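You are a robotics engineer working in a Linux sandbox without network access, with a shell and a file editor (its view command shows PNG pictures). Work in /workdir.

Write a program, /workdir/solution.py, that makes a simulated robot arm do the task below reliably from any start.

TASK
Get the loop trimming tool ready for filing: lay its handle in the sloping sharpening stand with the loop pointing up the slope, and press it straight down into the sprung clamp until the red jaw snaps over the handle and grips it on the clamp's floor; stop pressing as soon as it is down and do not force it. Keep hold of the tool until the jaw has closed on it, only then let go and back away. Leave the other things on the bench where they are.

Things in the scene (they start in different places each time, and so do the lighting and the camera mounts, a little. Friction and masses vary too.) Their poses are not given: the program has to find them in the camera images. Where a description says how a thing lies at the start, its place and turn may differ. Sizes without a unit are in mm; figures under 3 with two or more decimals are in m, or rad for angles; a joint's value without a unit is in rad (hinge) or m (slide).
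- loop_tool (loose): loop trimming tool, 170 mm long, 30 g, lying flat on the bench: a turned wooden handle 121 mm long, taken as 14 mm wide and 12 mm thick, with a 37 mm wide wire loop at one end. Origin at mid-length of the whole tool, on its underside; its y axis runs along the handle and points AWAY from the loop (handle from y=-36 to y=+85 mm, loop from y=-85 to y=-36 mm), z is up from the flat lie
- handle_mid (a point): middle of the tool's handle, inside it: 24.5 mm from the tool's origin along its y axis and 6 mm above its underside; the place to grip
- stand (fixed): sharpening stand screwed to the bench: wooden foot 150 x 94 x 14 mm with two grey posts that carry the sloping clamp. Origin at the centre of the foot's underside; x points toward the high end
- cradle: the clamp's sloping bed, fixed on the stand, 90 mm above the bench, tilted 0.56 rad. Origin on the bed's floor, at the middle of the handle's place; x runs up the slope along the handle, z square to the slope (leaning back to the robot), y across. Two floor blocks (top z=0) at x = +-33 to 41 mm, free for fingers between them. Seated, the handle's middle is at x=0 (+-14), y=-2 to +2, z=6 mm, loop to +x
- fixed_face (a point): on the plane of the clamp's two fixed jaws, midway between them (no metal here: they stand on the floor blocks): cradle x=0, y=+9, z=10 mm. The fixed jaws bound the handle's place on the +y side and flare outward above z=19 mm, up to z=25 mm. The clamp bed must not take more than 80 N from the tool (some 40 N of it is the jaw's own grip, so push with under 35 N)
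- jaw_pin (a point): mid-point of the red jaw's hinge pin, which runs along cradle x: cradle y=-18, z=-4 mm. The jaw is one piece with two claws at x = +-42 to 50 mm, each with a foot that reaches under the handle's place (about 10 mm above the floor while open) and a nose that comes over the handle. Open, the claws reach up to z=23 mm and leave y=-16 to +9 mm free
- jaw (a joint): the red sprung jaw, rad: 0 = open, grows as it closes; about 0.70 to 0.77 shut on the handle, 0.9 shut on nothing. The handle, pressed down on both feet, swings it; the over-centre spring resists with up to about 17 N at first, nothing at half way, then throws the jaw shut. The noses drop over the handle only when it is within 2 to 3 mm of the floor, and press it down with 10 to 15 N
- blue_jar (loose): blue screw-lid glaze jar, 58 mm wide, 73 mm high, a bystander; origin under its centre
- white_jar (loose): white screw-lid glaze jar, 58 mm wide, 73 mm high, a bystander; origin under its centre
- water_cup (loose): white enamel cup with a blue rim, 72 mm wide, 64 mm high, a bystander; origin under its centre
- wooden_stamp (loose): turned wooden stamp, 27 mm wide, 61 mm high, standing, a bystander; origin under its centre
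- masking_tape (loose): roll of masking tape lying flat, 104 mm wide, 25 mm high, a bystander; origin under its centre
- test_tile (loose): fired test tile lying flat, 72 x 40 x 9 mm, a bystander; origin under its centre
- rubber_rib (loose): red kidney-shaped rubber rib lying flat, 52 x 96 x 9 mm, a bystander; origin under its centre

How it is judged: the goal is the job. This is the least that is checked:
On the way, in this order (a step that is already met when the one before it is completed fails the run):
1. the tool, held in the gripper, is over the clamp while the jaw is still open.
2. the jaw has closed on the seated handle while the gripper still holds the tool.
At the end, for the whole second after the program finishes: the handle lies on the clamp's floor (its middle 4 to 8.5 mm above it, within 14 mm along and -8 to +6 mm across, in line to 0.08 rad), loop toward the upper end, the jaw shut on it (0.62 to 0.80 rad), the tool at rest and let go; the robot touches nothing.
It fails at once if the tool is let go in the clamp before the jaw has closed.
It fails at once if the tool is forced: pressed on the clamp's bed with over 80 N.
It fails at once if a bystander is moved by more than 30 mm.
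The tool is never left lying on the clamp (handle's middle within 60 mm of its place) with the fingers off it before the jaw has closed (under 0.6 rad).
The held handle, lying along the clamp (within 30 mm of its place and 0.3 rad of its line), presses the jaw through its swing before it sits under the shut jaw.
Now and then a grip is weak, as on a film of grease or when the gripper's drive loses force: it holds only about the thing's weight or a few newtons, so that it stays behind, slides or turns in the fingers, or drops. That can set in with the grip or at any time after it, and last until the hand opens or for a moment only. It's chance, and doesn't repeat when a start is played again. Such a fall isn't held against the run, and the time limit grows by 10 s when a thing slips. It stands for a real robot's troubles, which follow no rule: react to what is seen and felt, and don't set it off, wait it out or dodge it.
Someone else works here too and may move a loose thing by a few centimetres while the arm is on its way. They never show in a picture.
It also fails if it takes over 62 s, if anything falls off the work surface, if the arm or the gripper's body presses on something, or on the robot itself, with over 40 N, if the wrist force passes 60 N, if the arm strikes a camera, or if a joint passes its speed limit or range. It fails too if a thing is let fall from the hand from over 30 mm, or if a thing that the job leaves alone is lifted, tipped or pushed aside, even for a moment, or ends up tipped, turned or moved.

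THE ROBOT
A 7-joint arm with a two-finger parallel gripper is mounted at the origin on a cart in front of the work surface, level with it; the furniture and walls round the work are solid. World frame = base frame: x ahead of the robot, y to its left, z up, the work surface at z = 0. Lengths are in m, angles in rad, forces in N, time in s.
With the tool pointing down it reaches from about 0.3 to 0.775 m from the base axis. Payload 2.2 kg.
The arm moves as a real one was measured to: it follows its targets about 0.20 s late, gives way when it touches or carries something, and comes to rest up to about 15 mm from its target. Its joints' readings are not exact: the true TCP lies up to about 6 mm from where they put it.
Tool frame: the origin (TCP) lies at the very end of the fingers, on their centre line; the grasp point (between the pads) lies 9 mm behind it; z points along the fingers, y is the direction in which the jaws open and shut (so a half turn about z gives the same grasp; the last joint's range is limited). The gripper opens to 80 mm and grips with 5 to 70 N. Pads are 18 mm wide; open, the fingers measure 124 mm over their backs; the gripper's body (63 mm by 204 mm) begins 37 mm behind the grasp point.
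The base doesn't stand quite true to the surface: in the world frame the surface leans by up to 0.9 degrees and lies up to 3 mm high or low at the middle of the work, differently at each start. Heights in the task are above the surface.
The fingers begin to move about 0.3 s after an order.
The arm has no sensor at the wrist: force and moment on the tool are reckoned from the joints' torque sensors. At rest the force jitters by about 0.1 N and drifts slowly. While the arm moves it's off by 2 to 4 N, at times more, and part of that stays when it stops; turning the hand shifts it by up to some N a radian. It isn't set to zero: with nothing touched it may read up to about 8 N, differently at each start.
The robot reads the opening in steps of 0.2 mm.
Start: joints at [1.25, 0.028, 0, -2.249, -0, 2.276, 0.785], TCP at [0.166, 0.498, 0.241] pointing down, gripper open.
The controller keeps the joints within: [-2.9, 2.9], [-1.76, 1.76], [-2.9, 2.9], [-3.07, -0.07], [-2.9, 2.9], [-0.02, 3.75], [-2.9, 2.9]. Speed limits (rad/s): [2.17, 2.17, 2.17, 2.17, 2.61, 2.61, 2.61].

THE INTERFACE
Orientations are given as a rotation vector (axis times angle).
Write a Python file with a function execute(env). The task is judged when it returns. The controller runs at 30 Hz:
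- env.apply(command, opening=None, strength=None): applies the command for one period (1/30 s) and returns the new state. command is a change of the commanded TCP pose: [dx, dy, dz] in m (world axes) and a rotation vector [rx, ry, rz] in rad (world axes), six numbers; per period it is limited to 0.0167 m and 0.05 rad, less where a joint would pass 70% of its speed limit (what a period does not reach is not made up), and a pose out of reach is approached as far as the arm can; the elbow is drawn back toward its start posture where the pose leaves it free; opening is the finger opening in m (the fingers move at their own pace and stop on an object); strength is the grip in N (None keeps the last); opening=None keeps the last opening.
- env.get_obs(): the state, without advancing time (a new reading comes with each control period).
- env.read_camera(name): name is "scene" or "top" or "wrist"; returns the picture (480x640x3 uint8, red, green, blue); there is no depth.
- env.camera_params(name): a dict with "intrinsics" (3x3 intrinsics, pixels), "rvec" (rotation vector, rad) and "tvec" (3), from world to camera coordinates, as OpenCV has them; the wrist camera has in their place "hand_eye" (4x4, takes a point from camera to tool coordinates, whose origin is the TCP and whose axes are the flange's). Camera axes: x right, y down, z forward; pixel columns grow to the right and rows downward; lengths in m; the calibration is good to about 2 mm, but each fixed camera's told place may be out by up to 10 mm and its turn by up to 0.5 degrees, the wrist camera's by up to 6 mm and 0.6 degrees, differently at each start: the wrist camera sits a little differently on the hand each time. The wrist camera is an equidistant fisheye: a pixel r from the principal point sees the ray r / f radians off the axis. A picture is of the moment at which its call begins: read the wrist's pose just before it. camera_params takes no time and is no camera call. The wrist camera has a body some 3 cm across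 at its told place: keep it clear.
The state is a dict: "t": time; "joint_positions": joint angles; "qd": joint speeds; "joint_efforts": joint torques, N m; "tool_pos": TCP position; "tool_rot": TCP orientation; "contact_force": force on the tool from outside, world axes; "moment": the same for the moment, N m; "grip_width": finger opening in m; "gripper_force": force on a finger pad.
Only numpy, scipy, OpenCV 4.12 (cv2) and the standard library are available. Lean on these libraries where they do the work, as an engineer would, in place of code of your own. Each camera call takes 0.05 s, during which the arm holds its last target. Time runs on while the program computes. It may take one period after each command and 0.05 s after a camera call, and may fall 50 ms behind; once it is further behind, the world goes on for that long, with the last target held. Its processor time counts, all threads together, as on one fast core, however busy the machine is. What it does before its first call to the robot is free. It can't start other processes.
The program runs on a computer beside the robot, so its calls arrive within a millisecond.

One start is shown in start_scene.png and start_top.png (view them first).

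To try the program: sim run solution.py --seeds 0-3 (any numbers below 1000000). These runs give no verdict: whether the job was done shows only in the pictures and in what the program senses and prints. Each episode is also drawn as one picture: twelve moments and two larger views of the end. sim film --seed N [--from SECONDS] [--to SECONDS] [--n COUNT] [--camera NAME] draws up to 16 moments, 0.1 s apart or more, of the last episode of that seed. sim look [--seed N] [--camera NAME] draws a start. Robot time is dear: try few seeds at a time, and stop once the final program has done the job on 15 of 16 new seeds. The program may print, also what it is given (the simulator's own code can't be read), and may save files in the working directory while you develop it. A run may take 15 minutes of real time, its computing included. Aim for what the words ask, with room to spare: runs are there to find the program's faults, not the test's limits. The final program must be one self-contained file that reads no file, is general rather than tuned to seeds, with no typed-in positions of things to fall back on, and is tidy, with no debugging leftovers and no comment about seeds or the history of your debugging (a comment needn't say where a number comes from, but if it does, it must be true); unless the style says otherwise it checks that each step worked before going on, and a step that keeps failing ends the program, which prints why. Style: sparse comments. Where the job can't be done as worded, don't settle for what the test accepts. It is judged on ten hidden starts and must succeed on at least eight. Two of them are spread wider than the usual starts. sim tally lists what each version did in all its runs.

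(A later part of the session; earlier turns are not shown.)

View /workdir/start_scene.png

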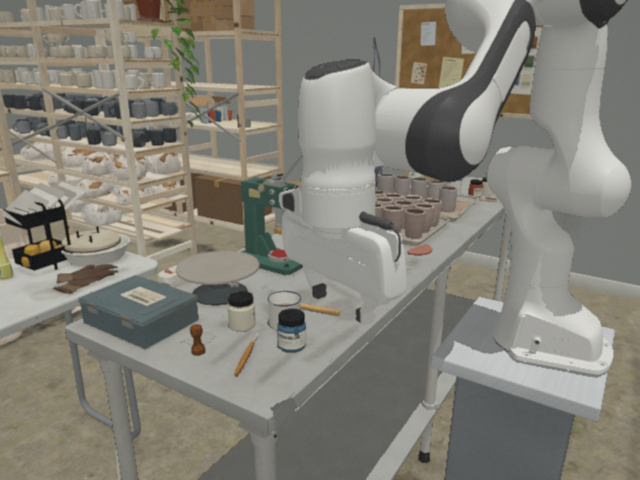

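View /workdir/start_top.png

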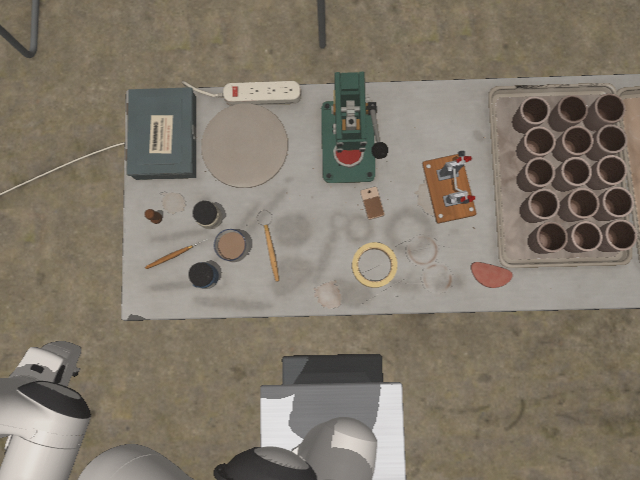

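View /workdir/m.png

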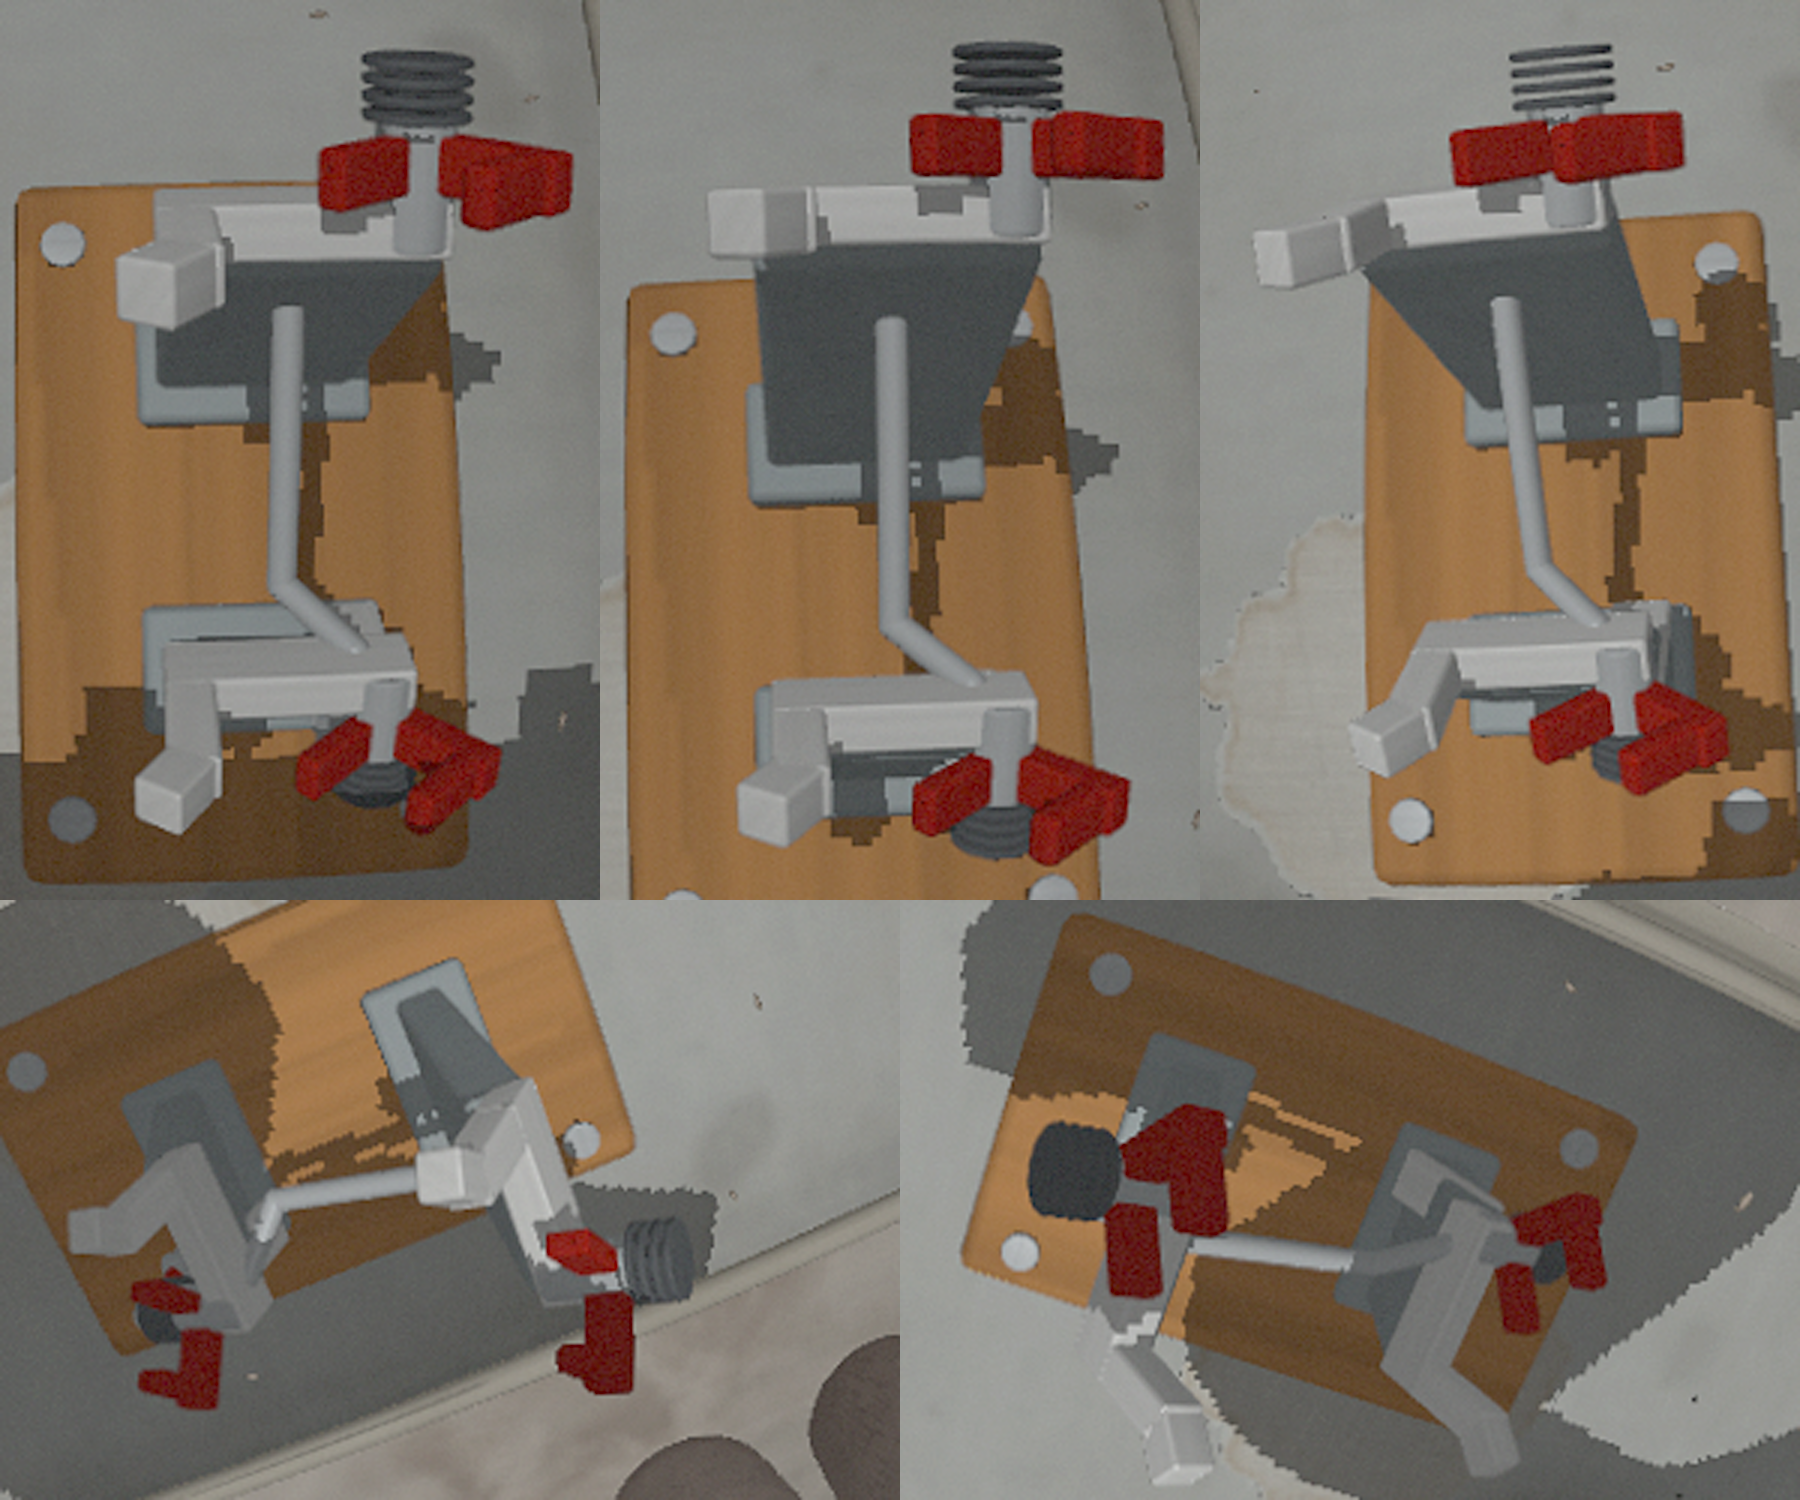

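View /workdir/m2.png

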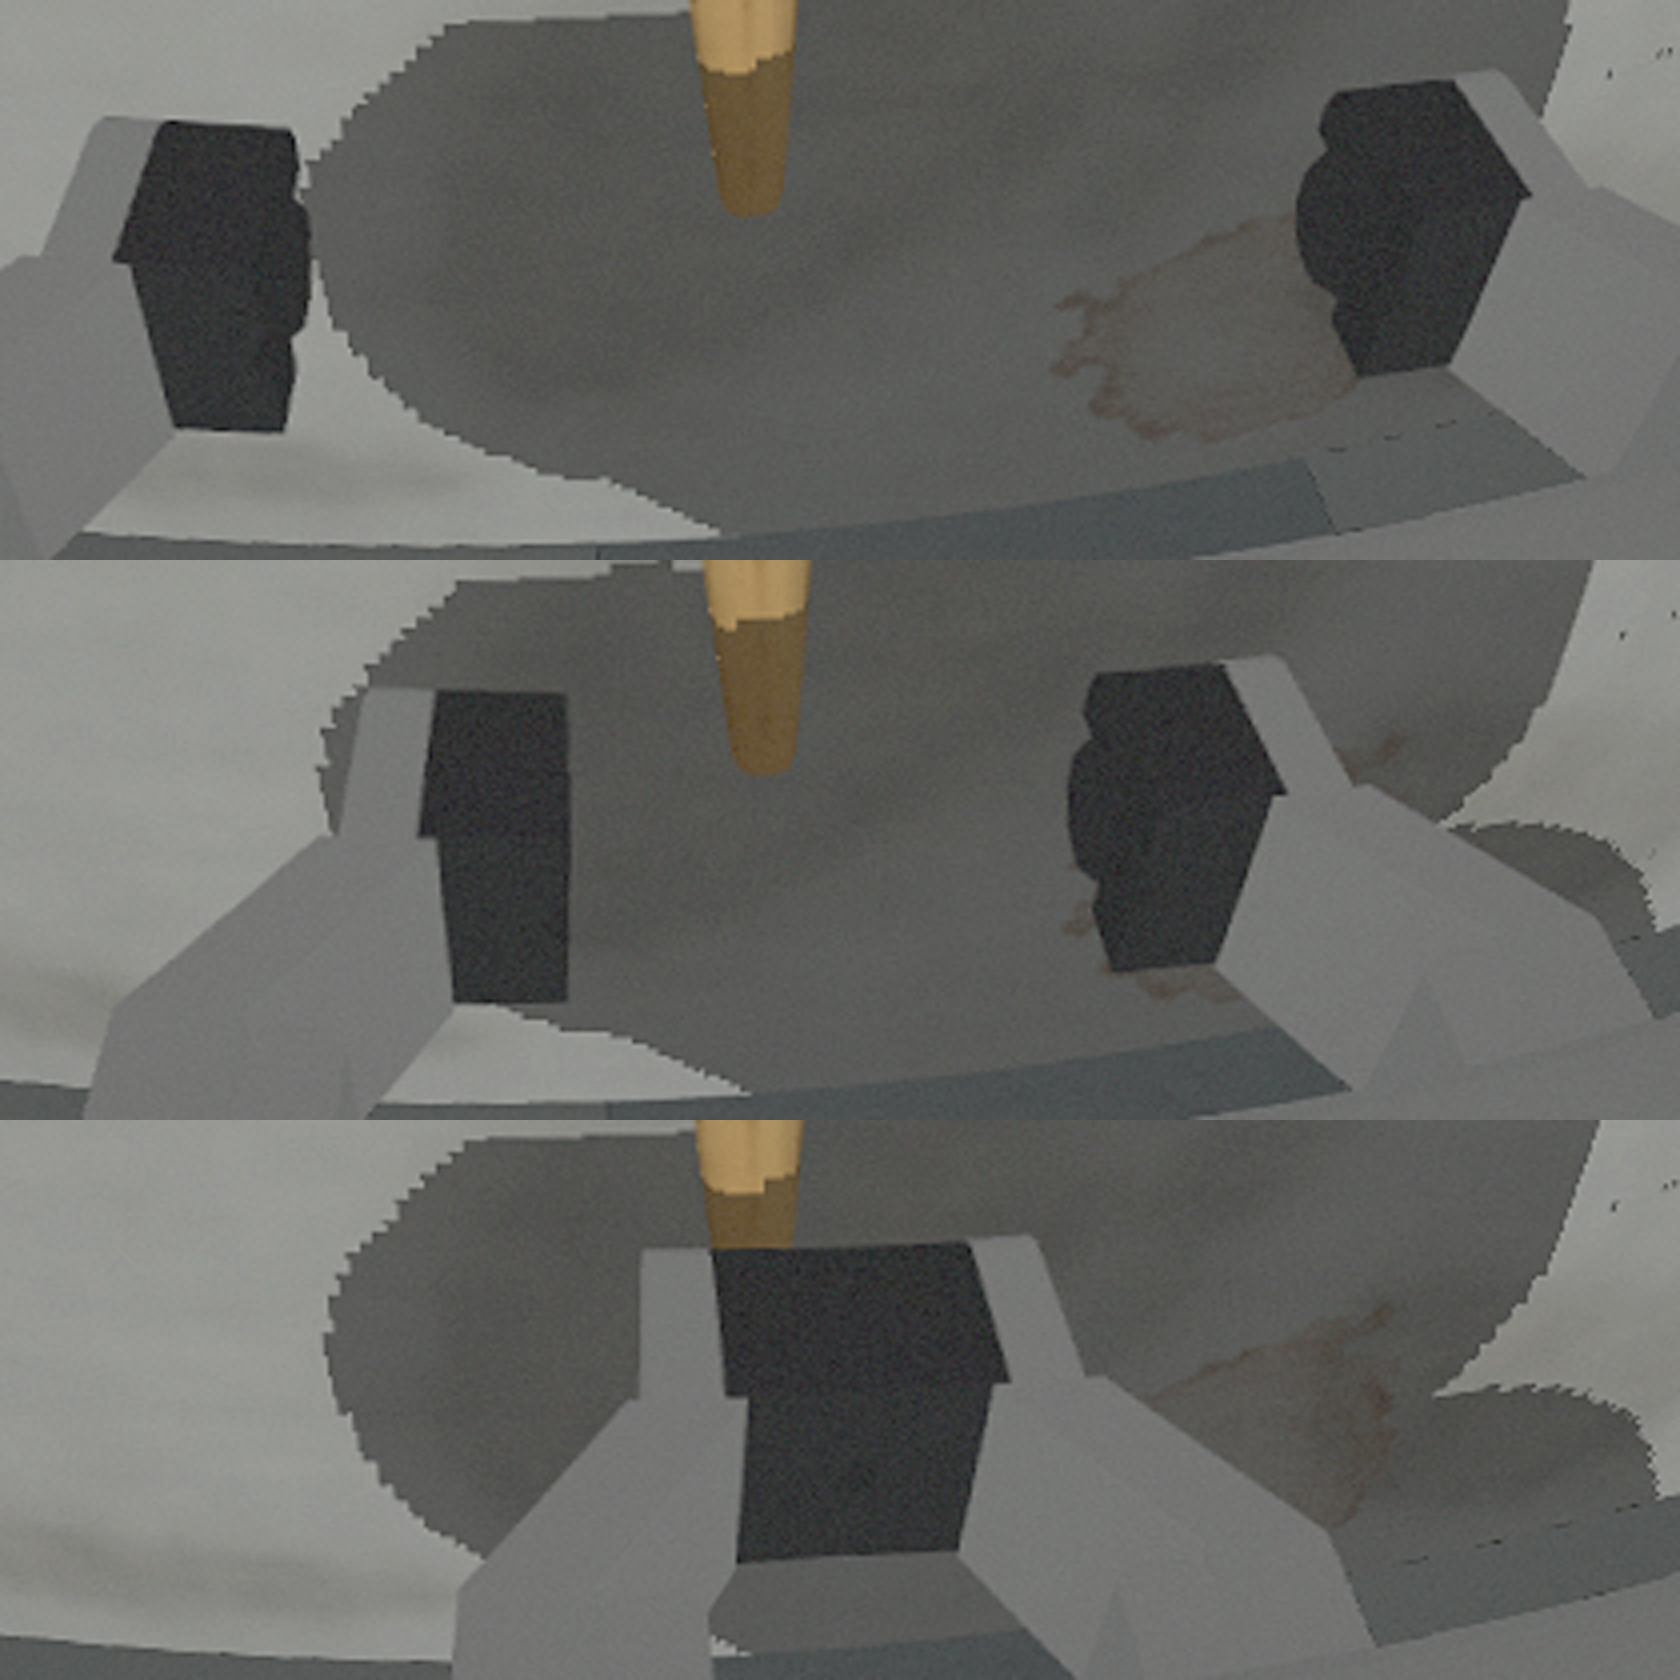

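```bash
cd /workdir; cat > dev/cal.py <<'E'
import cv2,numpy as np,pickle
from scipy.spatial.transform import Rotation as Rot
from scipy.optimize import least_squares
np.set_printoptions(precision=3,suppress=True,linewidth=160)
d=pickle.load(open('d/p1.pkl','rb'));K=d['p']['wrist']['intrinsics'];HE=d['p']['wrist']['hand_eye'];f=K[0,0];c=K[:2,2]
def proj(P):
    r=np.hypot(P[:,0],P[:,1]);return c+P[:,:2]*(f*np.arctan2(r,P[:,2])/r)[:,None]
def T(v):
    M=np.eye(4);M[:3,:3]=Rot.from_rotvec(v[3:6]).as_matrix();M[:3,3]=v[:3];return M
def ap(M,P):return P@M[:3,:3].T+M[:3,3]
obs=[(80.6,0,-1,'to',163,121),(80.6,0,-1,'ti',292,130),(80.6,0,-1,'ro',113,261),(80.6,0,-1,'bi',285,432),(80.6,0,1,'ti',1335,93),(80.6,0,1,'to',1454,81),(80.6,0,1,'ro',1532,194),(80.6,0,1,'bi',1358,377),
(39.9,1,-1,'to',436,690),(39.9,1,-1,'ti',567,694),(39.9,1,-1,'ro',419,835),(39.9,1,-1,'bi',567,1002),(39.9,1,1,'ti',1097,676),(39.9,1,1,'to',1223,664),(39.9,1,1,'ro',1286,792),(39.9,1,1,'bi',1112,971),
(.5,2,-1,'to',712,1250),(.5,2,1,'to',970,1241),(.5,2,-1,'ro',725,1393),(.5,2,1,'ro',1010,1381)]
uv=np.array([(160+(o[4]+.5)/4-.5,340+(o[5]-560*o[1]+.5)/4-.5) for o in obs])
def he(x):
    M=HE.copy();M[:3,3]+=x[:3]*1e-3;M[:3,:3]=Rot.from_rotvec(x[3:6]*1e-3).as_matrix()@M[:3,:3];return M
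def res(x):
    t,L,a,t2,b=x[6:]
    P=np.array([dict(to=(a,s*(w/2+t),0),ti=(a,s*w/2,0),ro=(a,s*(w/2+t2),-L),bi=(-b,s*w/2,-L))[k] for w,_,s,k,_,_ in obs])*1e-3
    return np.r_[(proj(ap(np.linalg.inv(he(x)),P))-uv).ravel()/.5,x[3:6]/6,(a-8.75)/.1,(b-8.75)/1]
r=least_squares(res,[0]*6+[7.6,18,9,7.6,9]);print(r.x,r.fun)
HE1=he(r.x);np.save('d/he1.npy',HE1)
for i,(o,I) in enumerate(d['shots']):
    g=cv2.GaussianBlur(I.max(2),(5,5),0)
    print(i,g[390,215],g[385,515],g[430,170],g[400,560])
L=d['log']
t=np.array([l['t'] for l in L]);p=np.array([l['tool_pos'] for l in L]);cp=np.array([l['cp'] for l in L]);F=np.array([l['contact_force'] for l in L])
for i in range(97,165,2):print(round(t[i],2),cp[i]*1e3,p[i]*1e3,F[i])
print([round(l['grip_width']*1e3) for l in L[158:200]])
E
python3 dev/cal.py
```

```text
[ 2.236 -2.958  2.626 -7.25  13.877  3.144  9.507 14.909  8.748  9.43   8.549] [ 0.29   0.444 -1.874 -1.126  1.827 -0.885  0.703 -0.022  5.298 -1.04  -3.017 -1.056 -2.036  1.718 -0.636 -0.025 -0.394  0.939 -0.23  -0.474 -0.759  0.113
  0.55  -0.502  3.37  -1.416 -1.291 -0.25  -0.698  0.747 -0.098  0.129 -2.065  0.84   1.178  0.367 -1.608  1.233  1.626 -0.138 -1.208  2.313  0.524 -0.02
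 -0.201]
0 29 29 93 90
1 27 26 85 84
2 27 27 87 86
3 120 51 120 103
4 120 52 120 103
5 120 52 118 103
6 25 24 82 80
7 34 34 89 110
8 33 32 87 107
9 31 31 86 104
10 32 32 87 107
11 34 33 90 110
12 36 36 96 117
13 40 41 81 129
14 26 26 86 84
15 27 27 86 83
3.47 [450.357  84.    198.471] [445.197  81.046 199.4  ] [ 8.225 -3.223 -6.8  ]
3.53 [451.361  84.    194.169] [445.205  80.996 199.327] [ 8.281 -3.081 -6.624]
3.6 [452.912  84.    187.52 ] [445.447  81.123 198.947] [ 7.966 -3.413 -6.637]
3.67 [454.911  84.    178.951] [446.164  81.324 197.531] [ 8.053 -3.563 -6.267]
3.73 [457.259  84.    168.889] [447.339  81.588 194.456] [ 8.329 -3.138 -6.79 ]
3.8 [459.856  84.    157.76 ] [448.893  81.91  189.313] [ 7.939 -4.143 -5.438]
3.87 [462.602  84.    145.991] [450.606  82.278 181.89 ] [ 7.438 -4.339 -5.103]
3.93 [465.398  84.    134.009] [452.399  82.62  172.537] [ 6.782 -2.816 -4.908]
4.0 [468.144  84.    122.24 ] [453.953  82.859 161.523] [ 6.767 -2.184 -4.312]
4.07 [470.741  84.    111.111] [455.401  82.867 149.494] [ 7.218 -1.622 -4.813]
4.13 [473.089  84.    101.049] [457.15   82.743 137.313] [ 8.887 -4.041 -5.121]
4.2 [475.088  84.     92.48 ] [459.179  82.598 125.404] [ 8.022 -2.194 -5.312]
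4.27 [476.639  84.     85.831] [461.472  82.438 114.177] [ 9.761 -4.032 -6.137]
4.33 [477.643  84.     81.529] [463.737  82.258 103.87 ] [ 7.783 -3.402 -7.479]
4.4 [478.  84.  80.] [465.949  82.136  94.973] [ 7.121 -4.128 -7.996]
4.47 [478.  84.  80.] [467.815  81.981  87.699] [ 8.653 -4.039 -6.62 ]
4.53 [478.  84.  80.] [469.344  81.879  82.567] [ 8.284 -4.373 -5.573]
4.6 [478.  84.  80.] [470.622  81.924  79.615] [ 8.18  -4.049 -5.616]
4.67 [478.  84.  80.] [471.607  81.996  78.42 ] [ 7.291 -4.099 -5.935]
4.73 [478.  84.  80.] [472.413  82.22   78.409] [ 7.458 -3.954 -5.251]
4.8 [478.  84.  80.] [473.094  82.48   78.77 ] [ 7.313 -3.902 -5.483]
4.87 [478.  84.  80.] [473.574  82.626  79.036] [ 7.237 -4.303 -5.398]
4.93 [478.  84.  80.] [473.797  82.744  79.13 ] [ 7.406 -3.816 -5.744]
5.0 [478.  84.  80.] [473.883  82.866  79.163] [ 7.034 -3.965 -5.739]
5.07 [478.  84.  80.] [473.806  82.912  79.077] [ 7.218 -4.146 -5.718]
5.13 [478.  84.  80.] [473.784  83.007  79.039] [ 7.067 -4.23  -5.673]
5.2 [478.  84.  80.] [473.77   83.058  79.   ] [ 6.831 -4.306 -5.643]
5.27 [478.  84.  80.] [473.729  83.13   78.962] [ 7.079 -4.456 -5.318]
5.33 [478.  84.  80.] [473.699  83.195  78.897] [ 6.973 -4.287 -5.631]
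5.4 [478.  84.  80.] [473.704  83.282  78.879] [ 7.03  -4.147 -5.653]
5.52 [478.  84.  80.] [473.738  83.38   78.879] [ 7.033 -4.526 -5.532]
5.58 [478.  84.  80.] [473.717  83.451  78.837] [ 7.127 -4.484 -5.601]
5.65 [478.  84.  80.] [473.715  83.515  78.847] [ 6.944 -4.358 -5.584]
5.72 [478.  84.  80.] [473.7    83.539  78.801] [ 7.289 -4.45  -5.887]
[81, 81, 81, 81, 81, 81, 81, 79, 77, 74, 71, 68, 65, 62, 58, 55, 52, 48, 45, 42, 41, 41, 40, 40, 40, 40, 40, 40, 40, 40, 40, 40, 40, 40, 40, 40, 40, 40, 40, 40, 39, 37]
```

```bash
cd /workdir; cat > dev/cal2.py <<'E'
import cv2,numpy as np,pickle
from scipy.spatial.transform import Rotation as Rot
from scipy.optimize import least_squares
np.set_printoptions(precision=2,suppress=True,linewidth=160)
d=pickle.load(open('d/p1.pkl','rb'));K=d['p']['wrist']['intrinsics'];HE=np.load('d/he1.npy');f=K[0,0];c=K[:2,2]
def proj(P):
    r=np.hypot(P[:,0],P[:,1]);return c+P[:,:2]*(f*np.arctan2(r,P[:,2])/r)[:,None]
def T(p,r):
    M=np.eye(4);M[:3,:3]=Rot.from_rotvec(r).as_matrix();M[:3,3]=p;return M
def ap(M,P):return P@M[:3,:3].T+M[:3,3]
V=list(range(6,16));CR=T([0,0,.09],[0,-.56,0])
A=np.linspace(0,2*np.pi,24,endpoint=False);D=np.c_[np.cos(A),np.sin(A)]
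prof0=np.array([(-16,-2),(-2.5,7),(-5,10.5),(-16,20),(-19,23),(-32,14),(-32,10),(-22,-3)],float)
def claw(prof,s,x0=42,x1=50):return ap(CR,np.array([(s*x,y,z) for x in (x0,x1) for y,z in prof])*1e-3)
def foot(r,hx=75,hy=47):
    a=np.linspace(0,np.pi/2,4);P=[(sx*(hx-r+r*np.cos(t)),sy*(hy-r+r*np.sin(t)),z) for sx in(1,-1) for sy in (1,-1) for t in a for z in (0,14)]
    return np.array(P)*1e-3
def toplane(uv):
    q=(uv-c)/f;r=np.linalg.norm(q,axis=1,keepdims=True);return q*np.tan(r)/r*f
def pin(P):return P[:,:2]/P[:,2:]*f
cams=[T(d['shots'][i][0]['tool_pos'],d['shots'][i][0]['tool_rot'])@HE for i in V]
S0=T([.605,-.305,0],[0,0,0])
meas=[]
def up(m): 
    cs,_=cv2.findContours(m,cv2.RETR_LIST,cv2.CHAIN_APPROX_NONE);return np.vstack(cs)[:,0].astype(float)
for i,C in zip(V,cams):
    I=cv2.GaussianBlur(d['shots'][i][1],(3,3),.7);h=cv2.cvtColor(I,cv2.COLOR_RGB2HSV);M=np.linalg.inv(C)@S0
    red=(((h[...,0]<6)|(h[...,0]>172))&(h[...,1]>140)).astype('uint8');red=cv2.morphologyEx(red,cv2.MORPH_OPEN,np.ones((3,3)))
    wood=cv2.inRange(h,(8,110,20),(22,255,255));n,lab,st,_=cv2.connectedComponentsWithStats(wood);k=1+st[1:,4].argmax();wood=(lab==k).astype('uint8')
    pts=up(red);cl=[]
    cc=[proj(ap(M,claw(prof0,s))).mean(0) for s in (1,-1)]
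    for j in (0,1):
        dd=np.linalg.norm(pts-cc[j],axis=1);cl.append((toplane(pts[(dd<70)&(dd<np.linalg.norm(pts-cc[1-j],axis=1))])@D.T).max(0)+.5)
    n,lab,st,ce=cv2.connectedComponentsWithStats(1-wood,connectivity=4)
    sc=[]
    for s in ((1,1),(1,-1),(-1,1),(-1,-1)):
        u=proj(ap(M,np.array([[s[0]*.063,s[1]*.036,.015]])))[0]
        for k in range(1,n):
            if 50<st[k,4]<350 and np.linalg.norm(ce[k]-u)<25 and st[k,4]>.68*st[k,2]*st[k,3] and abs(st[k,2]-st[k,3])<3: sc.append((s,ce[k]))
    meas.append((cl,(toplane(up(wood))@D.T).max(0)+.5,sc));print(i,[s[0] for s in sc])
def unpack(x):
    S=S0@T(x[:3]*1e-3,x[3:6]*1e-3);return S,x[6:9],x[9],prof0+x[10:26].reshape(-1,2),x[26],x[27:].reshape(-1,6)
def res(x,show=False):
    S,sw,r,prof,dx,dv=unpack(x);out=[x[10:26]/3,(dv/[1,1,1,3,3,3]).ravel(),x[3:5]/10,[(prof[:,1].max()-23)*2]]
    for (cl,ft,sc),C,v in zip(meas,cams,dv):
        M=np.linalg.inv(C@T(v[:3]*1e-3,v[3:]*1e-3))@S
        o=[(pin(ap(M,claw(prof,s)+[dx*1e-3,0,0]))@D.T).max(0)-cl[j] for j,s in enumerate((1,-1))]
        o.append((pin(ap(M,foot(r)))@D.T).max(0)-ft)
        o+=[2*(proj(ap(M,np.array([[s[0]*sw[0],s[1]*sw[1],sw[2]]])*1e-3))[0]-u) for s,u in sc]
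        if show:print([round(float(np.median(abs(q))),2) for q in o],o[2].round(1))
        out+=o
    return np.concatenate(out)
x0=np.r_[np.zeros(6),63,36,15,3,np.zeros(17+60)]
r=least_squares(res,x0,loss='soft_l1');r=least_squares(res,r.x,loss='cauchy');res(r.x,True)
S,sw,rr,prof,dx,dv=unpack(r.x);print(S[:3,3]*1e3,r.x[3:6],sw,rr,dx);print(prof);print(dv)
out=[]
for k in (3,4,6):
    M=np.linalg.inv(cams[k]@T(dv[k,:3]*1e-3,dv[k,3:]*1e-3))@S
    J=cv2.resize(d['shots'][V[k]][1][...,::-1],None,fx=3,fy=3,interpolation=cv2.INTER_CUBIC)
    P=[claw(prof,1),claw(prof,-1),foot(rr)]
    G=ap(CR,np.array([(s*x,y,z) for s in(1,-1) for x in (33,41) for y,z in((9,0),(9,19),(-18,-4))])*1e-3)
    for Q,col in ((np.vstack(P),(0,255,0)),(G,(255,255,0))):
        for u in proj(ap(M,Q)):cv2.circle(J,tuple(((u+.5)*3).astype(int)),2,col,-1)
    x=(270,260,130)[len(out)];out.append(J[60:1260,x*3:x*3+600])
cv2.imwrite('m.png',np.hstack(out))
E
python3 dev/cal2.py
```

View /workdir/m.png

```text
6 [(1, 1), (-1, 1)]
7 [(1, 1), (-1, 1)]
8 [(1, 1), (-1, 1)]
9 [(1, 1)]
10 [(1, 1)]
11 [(1, 1)]
12 [(1, -1), (-1, 1)]
13 []
14 [(1, 1), (-1, 1)]
15 [(1, 1), (1, -1)]
[0.29, 0.21, 0.64, 0.57, 0.22] [26.  16.8 14.4 11.1  7.6  3.8  0.4 -0.  -0.   0.2  0.1 -0.3  0.  -0.1 -0.1 -0.2 -0.  -0.   0.8  7.  13.5 19.1 24.  27.4]
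[0.52, 0.21, 0.37, 0.17, 0.32] [ 0.8  0.4  0.2 -0.2 -0.4 -0.5  0.4  0.2  0.  -0.4  0.  -0.   0.5 -0.  -0.  -0.  -0.1 -0.1  3.3 23.7 42.9 59.4 67.9 29.1]
[0.45, 0.2, 0.24, 0.19, 0.27] [ 0.7  0.  -0.   0.1  0.  -0.3 -0.2 -0.5 -0.  -0.1  0.3 -0.2  0.4 -0.   0.1 -0.3  0.  -0.2  4.2 25.7 46.1 63.6 76.6 31.2]
[0.38, 0.33, 0.21, 0.23] [ 0.3  0.1  0.3  0.3  0.2 -0.2 -0.2 -0.2  0.1  0.1  0.4  0.1  0.1 -0.1 -0.1 -0.4 -0.1 -0.3  0.2  9.4 18.6 26.8 33.8 38.6]
[0.56, 0.33, 0.41, 0.1] [ 0.4 -0.1 -0.2 -0.5  0.  -0.2  0.1 -0.1  0.4  0.4  0.6  0.3  0.1  0.  -0.2 -0.5 -0.3 -0.5  3.1 28.3 52.2 72.8 81.9 34. ]
[0.58, 0.42, 0.42, 0.31] [ 0.2 -0.4 -0.4 -0.2  0.4  0.4 -0.3 -0.3 -0.1 -0.3  0.5  1.1  1.1 -0.2 -0.1 -0.6 -0.3 -0.5  0.8 14.  26.9 38.3 47.6 28.5]
[0.42, 0.23, 0.34, 0.17, 0.1] [ 0.7  0.2  0.1 -0.2 -0.2 -0.3  0.4  0.3  0.6  0.5  0.5 -0.  -0.2 46.5 71.5 55.8 37.1 16.   0.4 -0.3 -0.4 -0.3 -0.   0. ]
[0.56, 0.42, 0.52] [ 0.5 -0.  -1.  -0.8 -0.   0.4  1.5  1.2  0.8  0.2 -0.4 -0.6  0.4  0.4  0.4  0.   0.  -0.2  2.2 21.2 39.2 54.9 38.6 12.7]
[0.27, 0.37, 0.28, 0.9, 0.17] [ 0.7  0.3 -0.2 -0.   0.2  0.4  0.2  0.   0.2  0.1  0.2 -0.4 -0.2 -0.6 -0.5  0.5  0.9  0.6  0.5 -0.5 -0.3  0.4  0.1 -0.1]
[0.48, 0.34, 0.35, 0.11, 0.48] [-0.3 -0.2  5.3 26.9 47.1 64.5 45.5  8.4  0.3  0.5 -0.   0.2  0.4 -0.2 -0.4  0.  -0.6 -0.4  0.6  0.3  0.3  0.2  0.1 -0.3]
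[ 620.44 -307.48   -1.32] [-19.27  -6.99  26.38] [60.27 36.22 18.34] 4.251990882667179 1.6460482273336672
[[-12.61   3.63]
 [ -3.36  12.04]
 [ -5.    10.5 ]
 [-15.59  20.89]
 [-21.7   23.83]
 [-34.64  14.23]
 [-32.05  10.57]
 [-24.48   2.83]]
[[ -2.83   0.61  -0.63  -2.69   5.74   6.2 ]
 [ -0.76   0.19  -0.1    2.    -2.72   0.91]
 [ -0.29   0.23   0.22   1.51  -1.3    0.44]
 [  0.13  -0.09   0.53  -0.33  -0.08   0.4 ]
 [  1.37   0.12   1.26  -1.13  -0.05  -1.07]
 [  1.03   3.05   2.92  -3.48   1.74  -2.28]
 [  1.2   -1.51  -0.17  -1.81  -2.71   3.21]
 [  3.17  -0.09   4.23 -21.49 -12.43  -4.71]
 [ -0.82  -3.13  -1.6  -14.99   5.09   2.3 ]
 [ -1.57   4.5   -0.51  -1.23  -4.36   7.4 ]]
```

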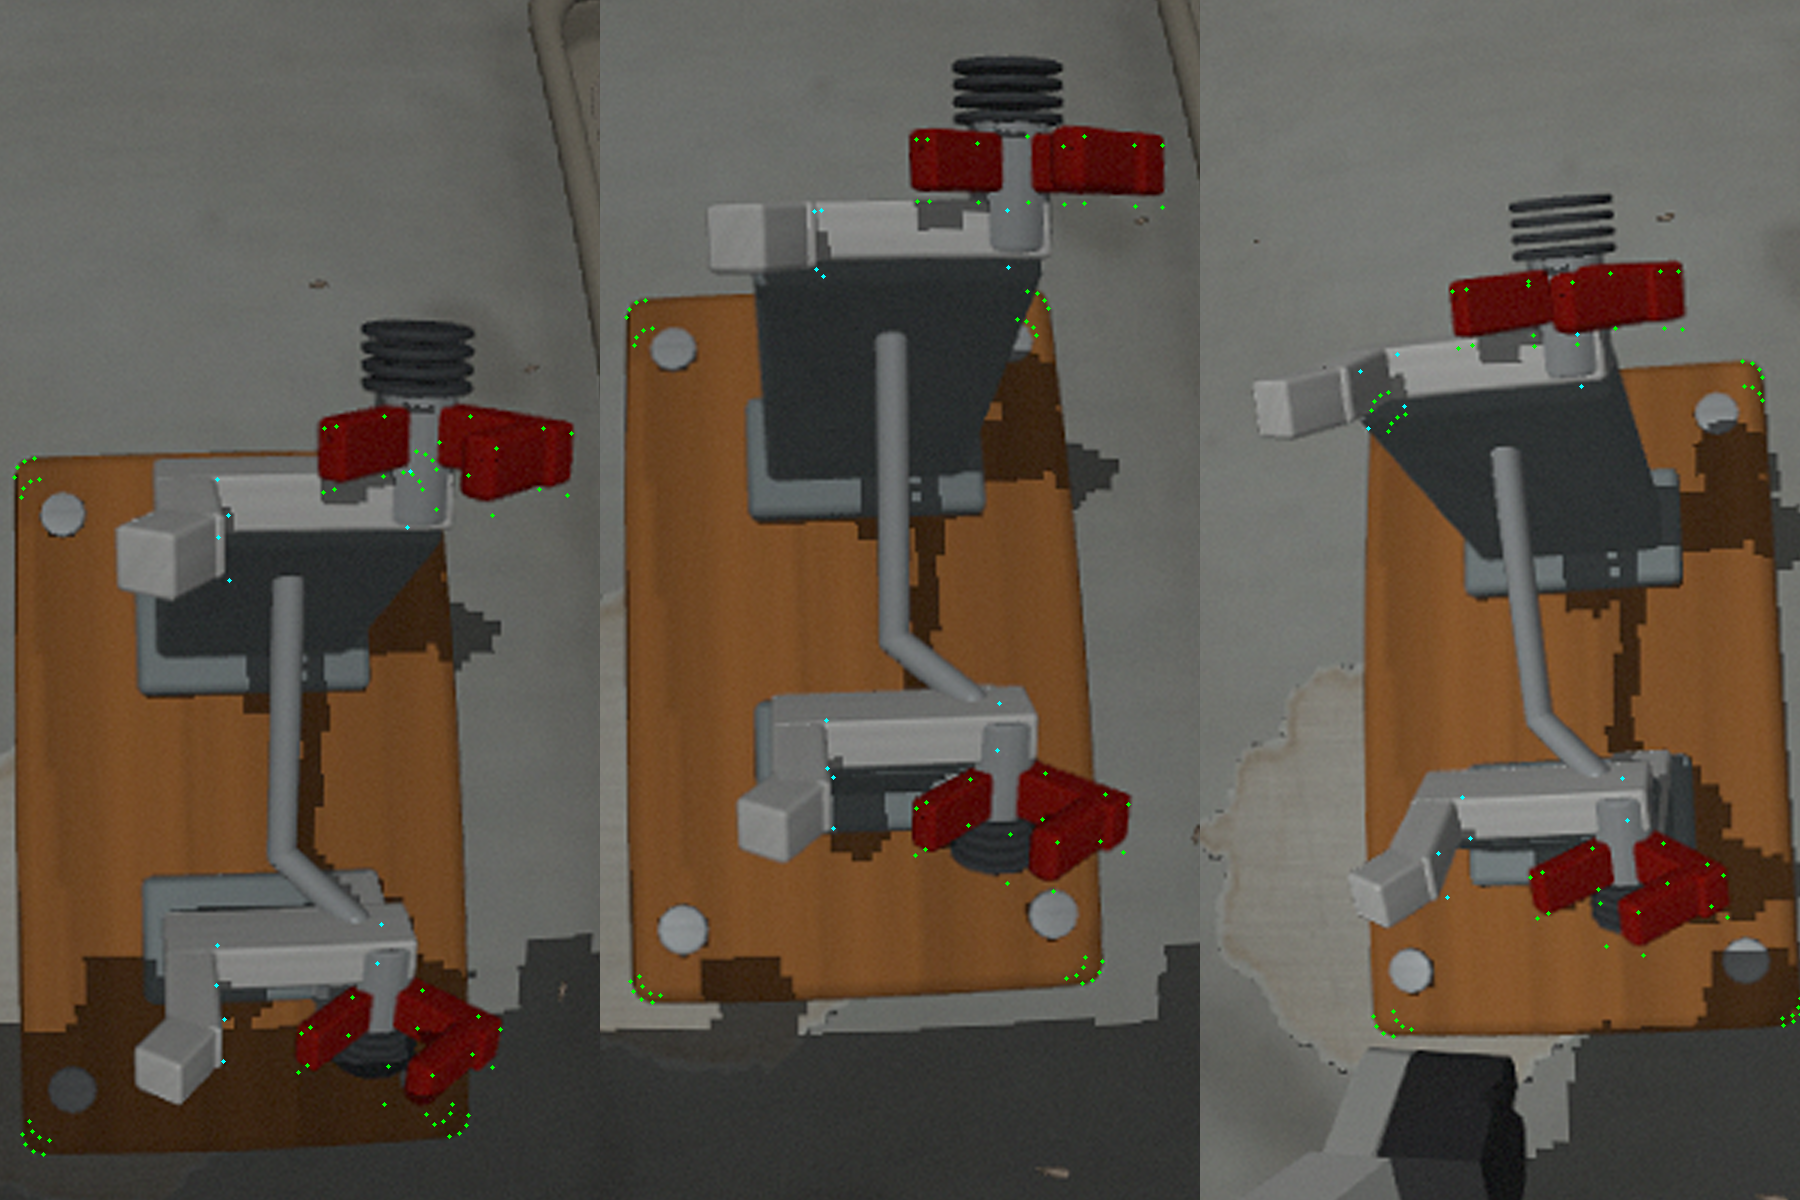

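```bash
cd /workdir; python3 -c "
import cv2,numpy as np,pickle
d=pickle.load(open('d/p1.pkl','rb'))
a=cv2.resize(d['sc'][160:400,60:380,::-1],None,fx=4,fy=4,interpolation=cv2.INTER_CUBIC)
b=cv2.resize(d['top'][70:310,180:420,::-1],None,fx=4,fy=4,interpolation=cv2.INTER_CUBIC)
c=[cv2.resize(cv2.imread(f'd/top/{i}.png')[150:290,130:315],None,fx=4,fy=4,interpolation=cv2.INTER_CUBIC) for i in (9,25,31)]
cv2.imwrite('m.png',np.vstack([np.hstack([a,b])[:,:2220],np.hstack(c)]))"
```

View /workdir/m.png

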